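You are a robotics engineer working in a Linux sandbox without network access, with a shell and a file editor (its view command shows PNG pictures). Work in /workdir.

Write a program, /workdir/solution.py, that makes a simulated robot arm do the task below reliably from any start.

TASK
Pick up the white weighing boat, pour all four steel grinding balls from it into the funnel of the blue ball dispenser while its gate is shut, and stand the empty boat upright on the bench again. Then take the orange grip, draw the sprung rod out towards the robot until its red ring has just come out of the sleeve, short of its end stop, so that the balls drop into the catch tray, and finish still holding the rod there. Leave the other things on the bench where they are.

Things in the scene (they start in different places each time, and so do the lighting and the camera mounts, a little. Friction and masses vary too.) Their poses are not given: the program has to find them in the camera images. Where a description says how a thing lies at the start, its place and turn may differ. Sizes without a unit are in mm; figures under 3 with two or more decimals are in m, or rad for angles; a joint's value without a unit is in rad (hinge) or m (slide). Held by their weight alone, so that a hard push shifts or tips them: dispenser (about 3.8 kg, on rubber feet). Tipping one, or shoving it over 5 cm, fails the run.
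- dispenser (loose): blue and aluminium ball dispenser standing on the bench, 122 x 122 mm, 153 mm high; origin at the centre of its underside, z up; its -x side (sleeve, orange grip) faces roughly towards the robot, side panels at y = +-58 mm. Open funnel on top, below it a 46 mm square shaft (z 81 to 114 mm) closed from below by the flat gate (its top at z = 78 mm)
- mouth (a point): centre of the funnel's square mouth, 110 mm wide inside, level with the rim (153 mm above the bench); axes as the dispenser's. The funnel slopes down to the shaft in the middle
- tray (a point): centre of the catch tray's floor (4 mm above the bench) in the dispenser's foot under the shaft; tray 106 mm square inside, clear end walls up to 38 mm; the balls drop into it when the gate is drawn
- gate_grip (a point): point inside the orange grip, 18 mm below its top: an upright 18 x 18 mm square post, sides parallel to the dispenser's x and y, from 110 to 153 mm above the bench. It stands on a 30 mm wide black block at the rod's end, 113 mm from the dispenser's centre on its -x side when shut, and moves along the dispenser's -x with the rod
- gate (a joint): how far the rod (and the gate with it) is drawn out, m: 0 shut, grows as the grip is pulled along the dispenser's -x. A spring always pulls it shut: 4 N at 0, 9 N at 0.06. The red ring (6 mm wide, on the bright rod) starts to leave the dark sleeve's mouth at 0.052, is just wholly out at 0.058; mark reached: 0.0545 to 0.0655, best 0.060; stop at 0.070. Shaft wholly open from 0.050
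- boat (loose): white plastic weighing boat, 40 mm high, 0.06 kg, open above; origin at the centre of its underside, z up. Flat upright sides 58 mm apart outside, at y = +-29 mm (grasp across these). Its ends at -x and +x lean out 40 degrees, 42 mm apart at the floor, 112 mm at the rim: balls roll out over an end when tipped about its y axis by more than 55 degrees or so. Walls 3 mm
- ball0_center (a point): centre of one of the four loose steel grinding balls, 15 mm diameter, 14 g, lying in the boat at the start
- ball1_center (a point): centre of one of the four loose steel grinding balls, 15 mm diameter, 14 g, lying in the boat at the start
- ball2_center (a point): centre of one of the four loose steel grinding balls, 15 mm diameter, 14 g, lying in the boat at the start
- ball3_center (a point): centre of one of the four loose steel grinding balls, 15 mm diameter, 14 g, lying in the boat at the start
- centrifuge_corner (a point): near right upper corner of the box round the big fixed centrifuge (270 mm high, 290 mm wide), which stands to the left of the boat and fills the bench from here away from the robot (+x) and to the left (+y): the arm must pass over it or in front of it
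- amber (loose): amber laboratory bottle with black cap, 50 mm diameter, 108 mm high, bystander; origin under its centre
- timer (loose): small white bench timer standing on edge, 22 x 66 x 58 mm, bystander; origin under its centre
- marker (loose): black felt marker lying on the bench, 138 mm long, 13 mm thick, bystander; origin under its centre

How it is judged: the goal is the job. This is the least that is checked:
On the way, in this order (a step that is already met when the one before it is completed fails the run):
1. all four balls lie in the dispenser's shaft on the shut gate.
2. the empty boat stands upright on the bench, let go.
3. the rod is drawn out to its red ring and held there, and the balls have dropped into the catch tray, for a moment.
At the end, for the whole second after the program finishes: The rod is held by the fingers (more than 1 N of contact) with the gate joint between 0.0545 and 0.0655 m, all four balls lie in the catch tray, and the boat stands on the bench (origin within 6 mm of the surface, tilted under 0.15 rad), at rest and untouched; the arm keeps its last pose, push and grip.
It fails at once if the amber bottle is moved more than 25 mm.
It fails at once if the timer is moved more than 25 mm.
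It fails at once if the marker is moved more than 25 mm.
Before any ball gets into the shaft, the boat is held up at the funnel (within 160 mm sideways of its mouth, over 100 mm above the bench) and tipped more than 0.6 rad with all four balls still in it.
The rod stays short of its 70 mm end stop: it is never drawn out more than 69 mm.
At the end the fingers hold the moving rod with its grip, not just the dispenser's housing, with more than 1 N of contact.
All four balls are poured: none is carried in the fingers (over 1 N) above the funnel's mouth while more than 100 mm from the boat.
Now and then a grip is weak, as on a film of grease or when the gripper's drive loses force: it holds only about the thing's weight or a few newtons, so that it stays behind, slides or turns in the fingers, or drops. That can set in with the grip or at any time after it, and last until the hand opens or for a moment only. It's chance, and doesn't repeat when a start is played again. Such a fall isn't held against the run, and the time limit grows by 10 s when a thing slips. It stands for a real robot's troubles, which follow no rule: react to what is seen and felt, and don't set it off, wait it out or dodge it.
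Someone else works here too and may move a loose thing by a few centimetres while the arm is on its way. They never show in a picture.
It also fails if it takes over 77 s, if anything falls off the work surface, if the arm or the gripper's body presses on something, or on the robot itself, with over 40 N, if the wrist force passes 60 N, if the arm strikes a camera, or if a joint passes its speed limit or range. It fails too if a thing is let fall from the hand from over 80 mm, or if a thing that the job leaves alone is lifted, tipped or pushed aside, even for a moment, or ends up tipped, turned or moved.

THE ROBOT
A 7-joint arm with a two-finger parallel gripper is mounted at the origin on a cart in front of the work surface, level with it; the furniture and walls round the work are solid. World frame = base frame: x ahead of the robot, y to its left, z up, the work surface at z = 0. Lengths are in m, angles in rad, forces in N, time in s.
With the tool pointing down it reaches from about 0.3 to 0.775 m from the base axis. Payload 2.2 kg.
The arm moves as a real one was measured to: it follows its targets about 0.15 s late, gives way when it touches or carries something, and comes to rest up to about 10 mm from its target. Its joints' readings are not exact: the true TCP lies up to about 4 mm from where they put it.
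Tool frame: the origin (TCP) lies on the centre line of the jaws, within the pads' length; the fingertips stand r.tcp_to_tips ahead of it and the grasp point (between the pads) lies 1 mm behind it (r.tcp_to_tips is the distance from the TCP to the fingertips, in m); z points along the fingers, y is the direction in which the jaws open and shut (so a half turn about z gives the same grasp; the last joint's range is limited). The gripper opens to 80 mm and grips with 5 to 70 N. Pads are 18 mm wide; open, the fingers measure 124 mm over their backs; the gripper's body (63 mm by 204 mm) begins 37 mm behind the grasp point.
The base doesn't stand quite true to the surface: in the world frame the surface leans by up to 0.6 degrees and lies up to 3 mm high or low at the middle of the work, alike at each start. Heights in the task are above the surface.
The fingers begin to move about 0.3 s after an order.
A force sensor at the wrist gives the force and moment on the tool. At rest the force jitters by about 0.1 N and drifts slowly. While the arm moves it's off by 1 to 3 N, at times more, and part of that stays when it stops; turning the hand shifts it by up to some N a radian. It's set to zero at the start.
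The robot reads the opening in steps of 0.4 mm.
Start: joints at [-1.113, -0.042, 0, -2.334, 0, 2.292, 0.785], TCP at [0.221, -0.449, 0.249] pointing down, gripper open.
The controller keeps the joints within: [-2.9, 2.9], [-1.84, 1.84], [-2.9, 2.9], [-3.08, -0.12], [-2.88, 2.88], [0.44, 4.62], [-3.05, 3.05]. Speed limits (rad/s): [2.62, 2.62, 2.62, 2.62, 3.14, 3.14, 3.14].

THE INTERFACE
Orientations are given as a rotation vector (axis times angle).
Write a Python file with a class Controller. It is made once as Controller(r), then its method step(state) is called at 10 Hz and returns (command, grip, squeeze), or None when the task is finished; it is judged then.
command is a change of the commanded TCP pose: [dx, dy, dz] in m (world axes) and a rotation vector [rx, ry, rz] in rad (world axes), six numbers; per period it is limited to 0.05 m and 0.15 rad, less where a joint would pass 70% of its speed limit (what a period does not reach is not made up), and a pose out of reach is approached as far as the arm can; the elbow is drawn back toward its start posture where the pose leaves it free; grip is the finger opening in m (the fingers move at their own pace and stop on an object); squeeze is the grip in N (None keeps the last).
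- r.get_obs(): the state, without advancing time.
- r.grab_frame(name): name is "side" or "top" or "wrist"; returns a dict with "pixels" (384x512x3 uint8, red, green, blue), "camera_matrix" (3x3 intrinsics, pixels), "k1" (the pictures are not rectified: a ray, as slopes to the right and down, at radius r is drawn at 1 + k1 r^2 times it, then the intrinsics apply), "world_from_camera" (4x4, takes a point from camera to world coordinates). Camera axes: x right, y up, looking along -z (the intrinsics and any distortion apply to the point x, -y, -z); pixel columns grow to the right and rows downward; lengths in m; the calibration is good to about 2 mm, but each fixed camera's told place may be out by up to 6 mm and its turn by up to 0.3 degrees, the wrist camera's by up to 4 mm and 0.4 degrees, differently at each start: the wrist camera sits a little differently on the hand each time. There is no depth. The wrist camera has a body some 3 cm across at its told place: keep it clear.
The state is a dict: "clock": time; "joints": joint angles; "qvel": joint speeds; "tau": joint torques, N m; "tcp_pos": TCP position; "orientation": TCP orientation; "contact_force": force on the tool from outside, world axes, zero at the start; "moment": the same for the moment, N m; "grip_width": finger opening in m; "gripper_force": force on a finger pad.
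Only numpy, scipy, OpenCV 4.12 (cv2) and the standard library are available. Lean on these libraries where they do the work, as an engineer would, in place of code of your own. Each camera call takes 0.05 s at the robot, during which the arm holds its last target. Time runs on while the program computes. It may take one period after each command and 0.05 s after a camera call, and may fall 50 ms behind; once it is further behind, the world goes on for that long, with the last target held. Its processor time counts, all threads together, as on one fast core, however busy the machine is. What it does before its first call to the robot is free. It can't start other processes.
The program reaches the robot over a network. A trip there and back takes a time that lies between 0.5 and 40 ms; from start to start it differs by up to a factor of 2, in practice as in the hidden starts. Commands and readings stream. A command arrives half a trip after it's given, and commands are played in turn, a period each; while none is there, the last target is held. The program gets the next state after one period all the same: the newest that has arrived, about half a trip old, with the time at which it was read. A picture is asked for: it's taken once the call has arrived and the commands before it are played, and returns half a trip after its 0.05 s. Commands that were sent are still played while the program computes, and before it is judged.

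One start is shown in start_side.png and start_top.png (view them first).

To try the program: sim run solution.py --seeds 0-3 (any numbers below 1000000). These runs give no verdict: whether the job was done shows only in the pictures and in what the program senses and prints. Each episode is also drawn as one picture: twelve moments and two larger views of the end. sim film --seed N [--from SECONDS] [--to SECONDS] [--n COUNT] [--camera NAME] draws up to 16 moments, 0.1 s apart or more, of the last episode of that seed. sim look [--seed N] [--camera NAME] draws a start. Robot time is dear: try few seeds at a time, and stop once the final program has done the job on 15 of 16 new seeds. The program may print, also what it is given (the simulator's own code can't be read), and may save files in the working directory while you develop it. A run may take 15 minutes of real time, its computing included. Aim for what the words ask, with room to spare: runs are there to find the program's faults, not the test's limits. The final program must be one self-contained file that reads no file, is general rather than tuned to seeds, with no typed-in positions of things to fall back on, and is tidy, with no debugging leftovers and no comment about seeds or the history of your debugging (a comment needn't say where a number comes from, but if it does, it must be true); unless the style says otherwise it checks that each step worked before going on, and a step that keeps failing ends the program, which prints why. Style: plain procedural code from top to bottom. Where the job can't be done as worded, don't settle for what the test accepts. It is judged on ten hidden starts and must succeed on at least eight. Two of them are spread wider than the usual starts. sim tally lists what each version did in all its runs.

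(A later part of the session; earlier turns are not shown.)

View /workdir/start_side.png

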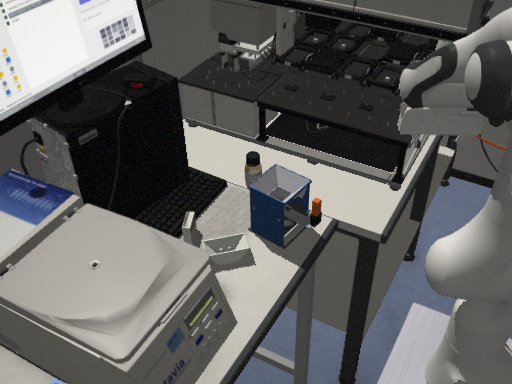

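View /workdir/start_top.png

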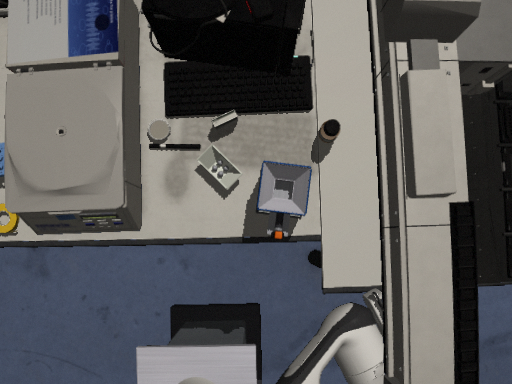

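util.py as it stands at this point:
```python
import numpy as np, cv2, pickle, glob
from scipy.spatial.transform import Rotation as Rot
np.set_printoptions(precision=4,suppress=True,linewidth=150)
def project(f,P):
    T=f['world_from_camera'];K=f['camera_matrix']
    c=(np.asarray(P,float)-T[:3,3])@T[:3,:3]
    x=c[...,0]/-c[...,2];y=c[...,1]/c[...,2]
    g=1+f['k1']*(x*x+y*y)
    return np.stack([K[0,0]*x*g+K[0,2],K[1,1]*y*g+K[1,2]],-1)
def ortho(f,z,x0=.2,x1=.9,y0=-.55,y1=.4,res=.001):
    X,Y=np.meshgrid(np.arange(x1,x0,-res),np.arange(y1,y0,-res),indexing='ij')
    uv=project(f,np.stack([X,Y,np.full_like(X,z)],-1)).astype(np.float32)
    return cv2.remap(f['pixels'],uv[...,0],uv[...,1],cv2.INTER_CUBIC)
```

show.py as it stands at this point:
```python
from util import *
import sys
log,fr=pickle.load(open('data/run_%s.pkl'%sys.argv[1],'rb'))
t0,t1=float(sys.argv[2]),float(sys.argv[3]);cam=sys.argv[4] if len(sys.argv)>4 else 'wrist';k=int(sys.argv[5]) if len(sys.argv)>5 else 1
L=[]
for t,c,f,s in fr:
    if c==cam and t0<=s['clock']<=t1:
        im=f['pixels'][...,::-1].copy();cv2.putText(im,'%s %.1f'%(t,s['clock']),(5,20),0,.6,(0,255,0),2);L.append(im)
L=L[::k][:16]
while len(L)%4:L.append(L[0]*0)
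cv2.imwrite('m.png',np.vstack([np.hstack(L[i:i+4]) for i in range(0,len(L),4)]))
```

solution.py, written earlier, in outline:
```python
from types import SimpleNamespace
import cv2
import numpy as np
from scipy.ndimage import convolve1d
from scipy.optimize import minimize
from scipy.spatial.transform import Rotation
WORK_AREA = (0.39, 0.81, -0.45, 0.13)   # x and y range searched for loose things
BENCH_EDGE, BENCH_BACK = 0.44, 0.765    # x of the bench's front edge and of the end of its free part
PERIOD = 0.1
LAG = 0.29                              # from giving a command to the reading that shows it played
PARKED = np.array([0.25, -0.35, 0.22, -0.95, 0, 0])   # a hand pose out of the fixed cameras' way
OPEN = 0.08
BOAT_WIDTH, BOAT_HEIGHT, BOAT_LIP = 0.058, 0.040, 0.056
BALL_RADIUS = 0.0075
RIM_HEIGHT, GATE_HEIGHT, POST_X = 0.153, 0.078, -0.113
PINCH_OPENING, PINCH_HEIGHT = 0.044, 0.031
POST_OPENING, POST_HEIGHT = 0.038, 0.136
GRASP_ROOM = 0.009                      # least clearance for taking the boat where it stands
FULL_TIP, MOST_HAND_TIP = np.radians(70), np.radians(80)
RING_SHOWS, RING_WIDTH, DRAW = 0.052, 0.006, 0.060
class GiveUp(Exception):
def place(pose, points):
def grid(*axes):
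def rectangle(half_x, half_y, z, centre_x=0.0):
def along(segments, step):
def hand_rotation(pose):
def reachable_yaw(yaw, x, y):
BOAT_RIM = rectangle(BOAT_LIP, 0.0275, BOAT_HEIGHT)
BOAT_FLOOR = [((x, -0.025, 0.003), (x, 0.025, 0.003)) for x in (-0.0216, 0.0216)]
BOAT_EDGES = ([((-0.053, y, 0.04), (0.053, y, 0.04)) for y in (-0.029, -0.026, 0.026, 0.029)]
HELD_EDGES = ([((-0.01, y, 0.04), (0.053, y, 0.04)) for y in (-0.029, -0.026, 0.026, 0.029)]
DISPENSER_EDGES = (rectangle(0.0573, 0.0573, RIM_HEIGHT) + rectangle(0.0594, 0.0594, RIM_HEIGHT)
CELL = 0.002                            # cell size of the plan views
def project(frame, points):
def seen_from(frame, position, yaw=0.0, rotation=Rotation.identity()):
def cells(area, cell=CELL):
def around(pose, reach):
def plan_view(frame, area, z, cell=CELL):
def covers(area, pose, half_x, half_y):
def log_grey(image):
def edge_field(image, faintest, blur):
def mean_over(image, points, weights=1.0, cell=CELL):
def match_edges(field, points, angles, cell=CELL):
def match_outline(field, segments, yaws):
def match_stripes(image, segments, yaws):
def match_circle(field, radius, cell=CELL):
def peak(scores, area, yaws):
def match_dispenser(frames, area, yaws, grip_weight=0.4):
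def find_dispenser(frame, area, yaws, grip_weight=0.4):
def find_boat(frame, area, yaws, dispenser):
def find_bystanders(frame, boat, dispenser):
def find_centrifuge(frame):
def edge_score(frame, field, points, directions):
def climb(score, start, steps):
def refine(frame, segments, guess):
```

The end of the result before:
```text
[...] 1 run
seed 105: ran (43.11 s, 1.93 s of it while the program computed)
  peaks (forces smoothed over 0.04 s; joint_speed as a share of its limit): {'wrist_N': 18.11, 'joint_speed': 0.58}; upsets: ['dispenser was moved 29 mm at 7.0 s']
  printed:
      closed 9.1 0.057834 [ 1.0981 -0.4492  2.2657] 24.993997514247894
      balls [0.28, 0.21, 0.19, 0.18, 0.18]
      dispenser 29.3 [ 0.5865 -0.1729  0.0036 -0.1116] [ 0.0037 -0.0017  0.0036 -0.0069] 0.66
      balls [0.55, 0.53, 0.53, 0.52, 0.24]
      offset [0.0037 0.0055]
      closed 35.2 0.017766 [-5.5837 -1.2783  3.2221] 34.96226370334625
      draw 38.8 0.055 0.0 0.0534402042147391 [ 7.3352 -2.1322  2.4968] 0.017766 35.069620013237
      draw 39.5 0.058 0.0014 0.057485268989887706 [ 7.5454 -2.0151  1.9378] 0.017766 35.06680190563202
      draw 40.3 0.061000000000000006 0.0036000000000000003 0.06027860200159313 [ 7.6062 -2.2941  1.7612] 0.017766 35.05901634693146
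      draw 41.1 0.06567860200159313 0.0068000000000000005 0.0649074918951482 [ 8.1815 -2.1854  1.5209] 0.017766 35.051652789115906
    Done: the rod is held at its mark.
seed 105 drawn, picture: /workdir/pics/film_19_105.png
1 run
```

```bash
cd /workdir; grep -E 'hand|slipped|boat' data/log_104.txt | head -30; grep -E 'watch|boat' data/log_105.txt; python - <<'E'
from util import *
log,fr=pickle.load(open('data/run_104.pkl','rb'))
for st,p,tr,o in log:
    if 19.5<st['clock']<24.8: print('%.1f'%st['clock'],p[:5],st['tcp_pos'][2].round(3),st['contact_force'].round(1),round(st['grip_width'],4),round(st['gripper_force'],1))
log,fr=pickle.load(open('data/run_105.pkl','rb'))
for st,p,tr,o in log:
    if np.linalg.norm(st['contact_force'])>9 or 6.5<st['clock']<9.3: print('%.1f'%st['clock'],p[:5],st['tcp_pos'].round(3),st['contact_force'].round(1),round(st['grip_width'],4))
E
python show.py 104 19.5 26
```

View /workdir/m.png

```text
      boat 4.0 [ 0.4989 -0.0852  0.0045 -0.2638] [ 0.0069  0.0008  0.0045 -0.002 ] 0.61
      boat 5.5 [ 0.499  -0.0852  0.0038 -0.2638] [ 0.0001  0.     -0.0007 -0.    ] 0.66
      boat 14.9 [ 0.5018 -0.0721  0.003  -1.0243] [ 0.0029 -0.0069 -0.0015  0.0249] 0.63
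      boat 16.5 [ 0.5019 -0.0727  0.0035 -1.0258] [ 0.0001 -0.0005  0.0005 -0.0015] 0.72
      hand 20.2 [ 0.2417  0.0216 -0.3517 -1.715 ] 0.49 0.057834 5.6
      hand 20.6 [ 0.3113  0.2042 -2.5339 -3.3818] 0.51 0.057834 25.0
      hand 21.0 [ 0.4045  0.1559 -2.2008 -3.5839] 0.5 0.057834 25.0
      hand 21.3 [ 0.487   0.117  -2.1978 -5.5011] 0.49 0.057834 25.0
      hand 21.7 [ 0.3595  0.1205 -2.2985 -3.2   ] 0.49 0.057834 25.0
      hand 22.0 [ 0.1559  0.1758 -2.148   3.7965] 0.46 0.057834 25.0
      hand 22.4 [ 0.4236  0.0453 -2.3705 -6.8008] 0.43 0.057834 25.0
      hand 22.8 [ 0.4496  0.1432 -2.3584 -6.7012] 0.47 0.057834 25.0
      hand 23.1 [ 0.3989  0.2076 -2.5032 -7.0078] 0.44 0.057834 25.0
      hand 23.5 [   2.6439    0.0498   -5.3613 -104.6037] 0.42 0.057834 25.0
    The boat has slipped in the jaws.
      hand 23.9 [ 0.0109 -0.0159  0.4345  5.5326] 0.46 0.057834 60.0
      hand 24.2 [-2.339   0.1287  2.7147 98.6043] 0.48 0.057834 60.0
    The boat has slipped in the jaws.
      hand 24.6 [ 0.0143 -0.0121  0.0699  1.0197] 0.46 0.057834 60.0
      hand 24.9 [ 0.0684 -0.0561  0.1431  0.4773] 0.46 0.057834 60.0
      hand 25.3 [ 0.0562 -0.044   0.0913 -1.7565] 0.44 0.057834 60.0
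      hand 25.6 [-0.0151  0.0278  0.0536  0.278 ] 0.44 0.057834 60.0
      hand 26.0 [-0.2143 -0.0256  0.4106 11.6566] 0.49 0.057834 60.0
      hand 26.4 [-0.0566 -0.1067  0.3024  6.5447] 0.51 0.057834 60.0
      hand 26.7 [-0.0504 -0.0785  0.3445  5.9038] 0.48 0.057834 60.0
      hand 27.1 [ 0.0663 -0.0279  0.2944  2.8206] 0.51 0.057834 60.0
      boat 31.0 [ 0.5011 -0.0725  0.0034  2.1249] [-0.0004 -0.0005 -0.0008  0.0091] 0.69
      boat 32.2 [ 0.5013 -0.072   0.0023  2.1253] [ 0.0002  0.0005 -0.001   0.0004] 0.63
      boat 33.7 [ 0.5012 -0.0725  0.0034  2.1247] [-0.0001 -0.0005  0.0011 -0.0006] 0.7
      hand 37.6 [-0.1174 -0.0004  0.0952  4.3075] 0.52 0.057834 25.0
      boat 4.0 [ 0.4668 -0.0012  0.0028  1.5112] [-0.0072 -0.0112  0.0028  0.0276] 0.61
      watch 4.0 [ 0. -0.  0.  0.] 1.33 1.33
      boat 5.5 [ 0.4666 -0.0013  0.0019  1.5123] [-0.0001 -0.0001 -0.0009  0.0012] 0.68
      watch 5.5 [ 0. -0.  0.  0.] 1.19 1.19
      watch 12.3 [0.022 0.018 0.    0.   ] 1.21 0.15
      watch 14.9 [0.    0.002 0.    0.   ] 0.66 0.66
      boat 26.9 [ 0.4661 -0.0009  0.0028 -1.6244] [-0.0005  0.001  -0.0002  0.0049] 0.71
19.6 [ 0.4977 -0.0658  0.0265  2.1158  0.    ] 0.026 [-1.2  0.3 -0.1] 0.0745 0.0
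19.7 [ 0.4977 -0.0658  0.0265  2.1158  0.    ] 0.026 [-1.   0.2 -0.3] 0.065 0.0
19.8 [ 0.4977 -0.0658  0.0265  2.1158  0.    ] 0.026 [-1.   0.2 -0.2] 0.0578 25.0
19.9 [ 0.4977 -0.0658  0.0296  2.1158  0.    ] 0.026 [-1.1  0.2  0.1] 0.0578 25.0
20.0 [ 0.4977 -0.0658  0.0373  2.1158  0.    ] 0.026 [-1.3  0.2  0.2] 0.0578 5.7
20.1 [ 0.4977 -0.0658  0.0496  2.1158  0.    ] 0.026 [-1.5 -0.1  0.5] 0.0578 5.6
20.2 [ 0.4977 -0.0658  0.0665  2.1158  0.    ] 0.027 [-1.1  0.5 -1.7] 0.0578 5.6
20.4 [ 0.4977 -0.0658  0.0865  2.1158  0.    ] 0.036 [-0.6  0.6 -2.1] 0.0578 25.0
20.5 [ 0.4977 -0.0658  0.1065  2.1158  0.    ] 0.046 [-0.2  0.5 -1.7] 0.0578 25.0
20.6 [ 0.4977 -0.0658  0.1265  2.1158  0.    ] 0.061 [-0.9  0.5 -2.7] 0.0578 25.0
20.8 [ 0.4977 -0.0658  0.1465  2.1158  0.    ] 0.094 [ 0.1  0.3 -0.5] 0.0578 25.0
20.9 [ 0.4977 -0.0658  0.1665  2.1158  0.    ] 0.11 [-0.9  1.3 -2.1] 0.0578 25.0
21.0 [ 0.4977 -0.0658  0.1865  2.1158  0.    ] 0.126 [-1.8  0.3 -1.5] 0.0578 25.0
21.1 [ 0.4977 -0.0658  0.2065  2.1158  0.    ] 0.156 [-1.  -1.   1.3] 0.0578 25.0
21.2 [ 0.4985 -0.0672  0.2234  2.0971  0.    ] 0.17 [-0.9  0.2 -1.8] 0.0578 25.0
21.3 [ 0.5004 -0.0709  0.2355  2.049   0.0002] 0.186 [-1.4  1.6 -1.6] 0.0578 25.0
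21.5 [ 0.5036 -0.0768  0.2427  1.971   0.0003] 0.215 [-1.5  0.9 -1.5] 0.0578 25.0
21.6 [ 0.508  -0.085   0.2449  1.8629  0.0006] 0.225 [-1.7  2.  -1.7] 0.0578 25.0
21.7 [ 0.5132 -0.0947  0.2437  1.7342  0.0009] 0.232 [-2.  -0.3 -1.4] 0.0578 25.0
21.8 [ 0.5185 -0.1046  0.2424  1.6042  0.0012] 0.24 [ 0.6 -0.5 -0.5] 0.0578 25.0
21.9 [ 0.5238 -0.1144  0.241   1.4742  0.0015] 0.242 [-1.4  1.  -0.4] 0.0578 25.0
22.0 [ 0.5291 -0.1243  0.2396  1.3442  0.0018] 0.242 [-1.2  0.7 -1. ] 0.0578 25.0
22.2 [ 0.5344 -0.1341  0.2382  1.2142  0.0021] 0.24 [ 0.2 -0.3  1.3] 0.0578 25.0
22.3 [ 0.5396 -0.144   0.2368  1.0842  0.0024] 0.238 [-0.4  2.  -1.7] 0.0578 25.0
22.4 [ 0.5449 -0.1538  0.2355  0.9542  0.0027] 0.237 [-1.2  2.2  0.3] 0.0578 25.0
22.6 [ 0.5502 -0.1637  0.2341  0.8242  0.003 ] 0.236 [-1.8 -1.5 -1.7] 0.0578 25.0
22.7 [ 0.5555 -0.1735  0.2327  0.6942  0.0033] 0.235 [-0.5  0.8 -0.8] 0.0578 25.0
22.8 [ 0.5608 -0.1834  0.2313  0.5642  0.0036] 0.235 [-2.1  0.2 -2.2] 0.0578 25.0
22.9 [ 0.566  -0.1932  0.2299  0.4342  0.0039] 0.234 [-1.5 -0.6 -1.3] 0.0578 25.0
23.0 [ 0.5713 -0.2031  0.2286  0.3042  0.0042] 0.232 [-0.6 -0.2 -2.4] 0.0578 25.0
23.1 [ 0.5766 -0.213   0.2272  0.1742  0.0045] 0.231 [ 1.7  0.3 -0.2] 0.0578 25.0
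23.3 [ 0.5819 -0.2228  0.2258  0.0442  0.0048] 0.23 [ 0.1 -1.2  1.3] 0.0578 25.0
23.4 [ 0.5872 -0.2327  0.2244 -0.0858  0.0051] 0.228 [-1.7  0.8 -0.6] 0.0578 25.0
23.5 [ 0.5864 -0.2312  0.2246 -0.0658  0.0042] 0.227 [-0.2  1.  -0.1] 0.0578 25.0
23.6 [ 0.5844 -0.2274  0.2252 -0.0158  0.0018] 0.225 [ 1.1 -1.4 -1.5] 0.0578 60.0
23.8 [ 0.5812 -0.2215  0.226   0.0641 -0.0019] 0.223 [ 1.2  0.1 -0.8] 0.0578 60.0
23.9 [ 0.5768 -0.2132  0.2271  0.174  -0.0071] 0.222 [-0.6 -0.7 -1. ] 0.0578 60.0
24.0 [ 0.5716 -0.2035  0.2285  0.3038 -0.0133] 0.221 [ 0.1  0.6 -0.9] 0.0578 60.0
24.1 [ 0.5664 -0.1938  0.2299  0.4337 -0.0194] 0.221 [ 1.4 -0.7 -2.3] 0.0578 60.0
24.2 [ 0.5656 -0.1923  0.2301  0.4537 -0.0192] 0.222 [ 1.3  1.4 -2. ] 0.0578 60.0
24.4 [ 0.5635 -0.1885  0.2306  0.5037 -0.0186] 0.226 [-0.9  1.7 -1.4] 0.0578 60.0
24.5 [ 0.5603 -0.1824  0.2315  0.5837 -0.0177] 0.23 [-0.4  1.5 -1.8] 0.0578 60.0
24.6 [ 0.5558 -0.1741  0.2326  0.6936 -0.0164] 0.232 [-0.2  1.2 -1.1] 0.0578 60.0
24.7 [ 0.5505 -0.1642  0.234   0.8236 -0.0149] 0.232 [-0.6  1.1 -2.3] 0.0578 60.0
6.6 [ 0.4666 -0.0013  0.074  -1.6292  0.    ] [ 0.464 -0.002  0.106] [-0.2 -0.7  0.4] 0.0801
6.7 [ 0.4666 -0.0013  0.063  -1.6292  0.    ] [ 0.463 -0.002  0.094] [ 1.  -1.3  0.8] 0.0801
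6.8 [ 0.4666 -0.0013  0.052  -1.6292  0.    ] [ 0.463 -0.002  0.083] [0.6 0.7 0.3] 0.0801
6.9 [ 0.4666 -0.0013  0.0419 -1.6292  0.    ] [ 0.463 -0.002  0.073] [ 0.9  0.1 -0. ] 0.0801
7.0 [ 0.4666 -0.0013  0.034  -1.6292  0.    ] [ 0.464 -0.002  0.062] [2.1 0.1 0.8] 0.0801
7.1 [ 0.4666 -0.0013  0.0286 -1.6292  0.    ] [ 0.465 -0.001  0.052] [-0.3 -1.1  0.5] 0.0801
7.2 [ 0.4666 -0.0013  0.0257 -1.6292  0.    ] [ 0.466 -0.001  0.042] [ 0.2 -1.  -0.1] 0.0801
7.3 [ 0.4666 -0.0013  0.0249 -1.6292 -0.    ] [ 0.467 -0.001  0.035] [ 1.2 -1.  -0.7] 0.0801
7.4 [ 0.4666 -0.0013  0.0249 -1.6292 -0.    ] [ 0.468 -0.001  0.029] [ 1.2 -0.1 -0.1] 0.0801
7.5 [ 0.4666 -0.0013  0.0249 -1.6292 -0.    ] [ 0.469 -0.001  0.027] [ 0.6 -0.3 -0.1] 0.0801
7.6 [ 0.4666 -0.0013  0.0249 -1.6292 -0.    ] [ 0.469 -0.002  0.027] [ 0.4 -0.5  0.4] 0.0801
7.7 [ 0.4666 -0.0013  0.0249 -1.6292 -0.    ] [ 0.469 -0.002  0.027] [ 0.7 -0.2 -0. ] 0.0801
7.8 [ 0.4666 -0.0013  0.0249 -1.6292 -0.    ] [ 0.469 -0.002  0.027] [ 0.5  0.  -0.1] 0.0801
7.9 [ 0.4666 -0.0013  0.0249 -1.6292 -0.    ] [ 0.469 -0.002  0.027] [ 0.8 -0.2 -0.4] 0.0801
8.0 [ 0.4666 -0.0013  0.0249 -1.6292 -0.    ] [ 0.469 -0.002  0.027] [ 1.1 -0.4  0. ] 0.0801
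8.1 [ 0.4666 -0.0013  0.0249 -1.6292 -0.    ] [ 0.469 -0.002  0.026] [ 0.6 -0.3 -0.2] 0.0801
8.2 [ 0.4666 -0.0013  0.0249 -1.6292 -0.    ] [ 0.469 -0.002  0.026] [ 0.9 -0.7 -0.2] 0.0801
8.3 [ 0.4666 -0.0013  0.0249 -1.6292 -0.    ] [ 0.469 -0.002  0.026] [ 0.5 -0.3 -0.1] 0.0801
8.4 [ 0.4666 -0.0013  0.0249 -1.6292 -0.    ] [ 0.468 -0.002  0.025] [ 0.9 -0.2 -0.2] 0.0801
8.5 [ 0.4666 -0.0013  0.0249 -1.6292 -0.    ] [ 0.468 -0.001  0.025] [ 0.6 -0.1 -0.3] 0.0801
8.6 [ 0.4666 -0.0013  0.0249 -1.6292 -0.    ] [ 0.467 -0.001  0.025] [ 0.9 -0.   0. ] 0.0801
8.7 [ 0.4666 -0.0013  0.0249 -1.6292 -0.    ] [ 0.467 -0.001  0.025] [ 0.7 -0.   0. ] 0.0801
8.8 [ 0.4666 -0.0013  0.0249 -1.6292 -0.    ] [ 0.468 -0.001  0.025] [ 0.8 -0.  -0.1] 0.0745
8.9 [ 0.4666 -0.0013  0.0249 -1.6292 -0.    ] [ 0.468 -0.001  0.025] [0.7 0.1 0.1] 0.065
9.0 [ 0.4666 -0.0013  0.0249 -1.6292 -0.    ] [ 0.468 -0.001  0.025] [ 0.9 -0.3  2.7] 0.0578
9.1 [ 0.4666 -0.0013  0.028  -1.6292  0.    ] [ 0.468 -0.001  0.025] [ 1.1 -0.4  2.3] 0.0578
9.2 [ 0.4666 -0.0013  0.0357 -1.6292  0.    ] [ 0.468 -0.001  0.025] [ 0.4 -0.4  3.5] 0.0578
35.0 [ 0.4779 -0.1547  0.1396  1.4592  0.    ] [ 0.477 -0.155  0.139] [-20.6   0.5  19.6] 0.0231
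```

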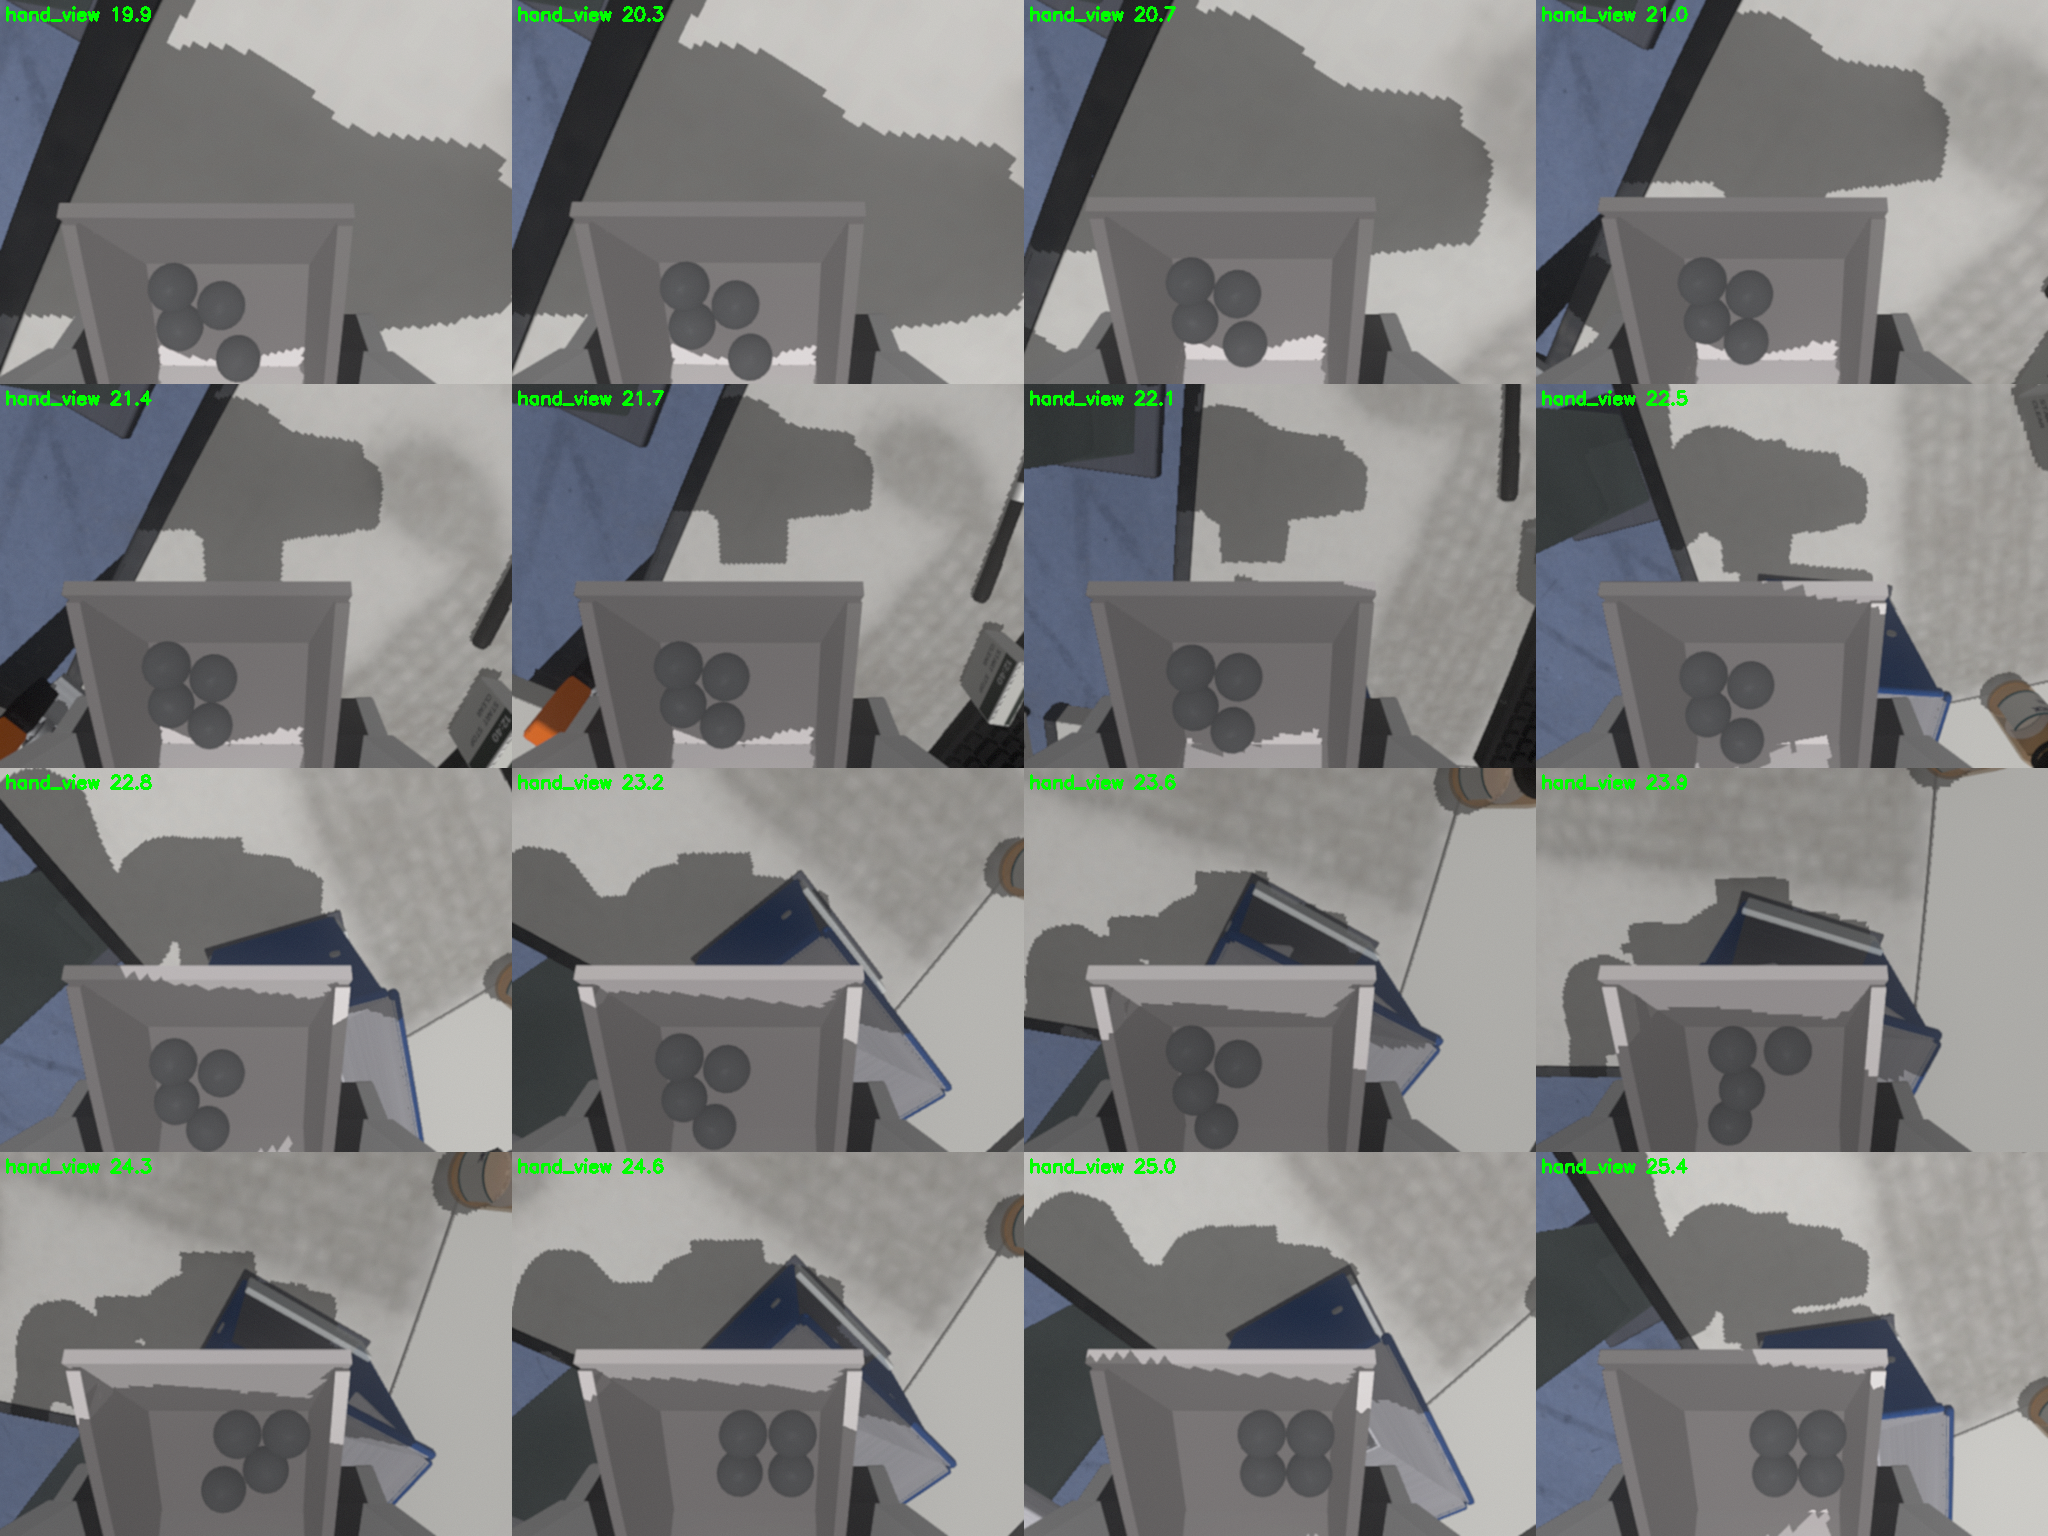

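```bash
cd /workdir; python - <<'E'
from util import *
import solution as S
for p in sorted(glob.glob('data/run_[0-9]*.pkl')):
    log,fr=pickle.load(open(p,'rb'));o=[]
    for i in range(1,len(log)):
        st=log[i][0]
        if log[i][3]==0 and abs(st['grip_width']-log[i-1][0]['grip_width'])<.001 and st['grip_width']<.06 and st['gripper_force']<22 and all(l[3]==0 for l in log[i-6:i]): o.append((round(st['clock'],1),round(st['gripper_force'],1)))
    print(p,o)
log,fr=pickle.load(open('data/run_100.pkl','rb'));f=[x[2] for x in fr if x[0]=='look_at_dispenser'][0]
g=S.seen_from(f,np.array([0.622,-0.2478,0.0035]),-0.379);a=S.plan_view(g,(-.03,.03,-.03,.03),.0855,.0001)
log,fr=pickle.load(open('data/run_105.pkl','rb'));f=[x[2] for x in fr if x[0]=='look_at_boat'][-1]
g=S.seen_from(f,np.array([0.4661,-0.0009,0.0028]),-1.6244);b=S.plan_view(g,(-.03,.03,-.03,.03),.0105,.0001)
cv2.imwrite('m.png',np.hstack([a,b])[...,::-1].astype(np.uint8))
E
```

View /workdir/m.png

```text
data/run_0.pkl []
data/run_10.pkl []
data/run_100.pkl [(10.4, 21.5), (10.5, 21.5), (10.6, 21.5), (10.7, 21.5), (10.8, 21.5), (10.9, 21.5), (11.0, 21.5), (11.1, 21.5), (11.2, 21.5), (11.3, 21.5)]
data/run_101.pkl []
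data/run_102.pkl []
data/run_103.pkl []
data/run_104.pkl [(20.0, 5.7), (20.1, 5.6), (20.2, 5.6)]
data/run_105.pkl []
data/run_16.pkl []
data/run_2.pkl []
data/run_20.pkl []
data/run_36.pkl []
data/run_66.pkl []
```

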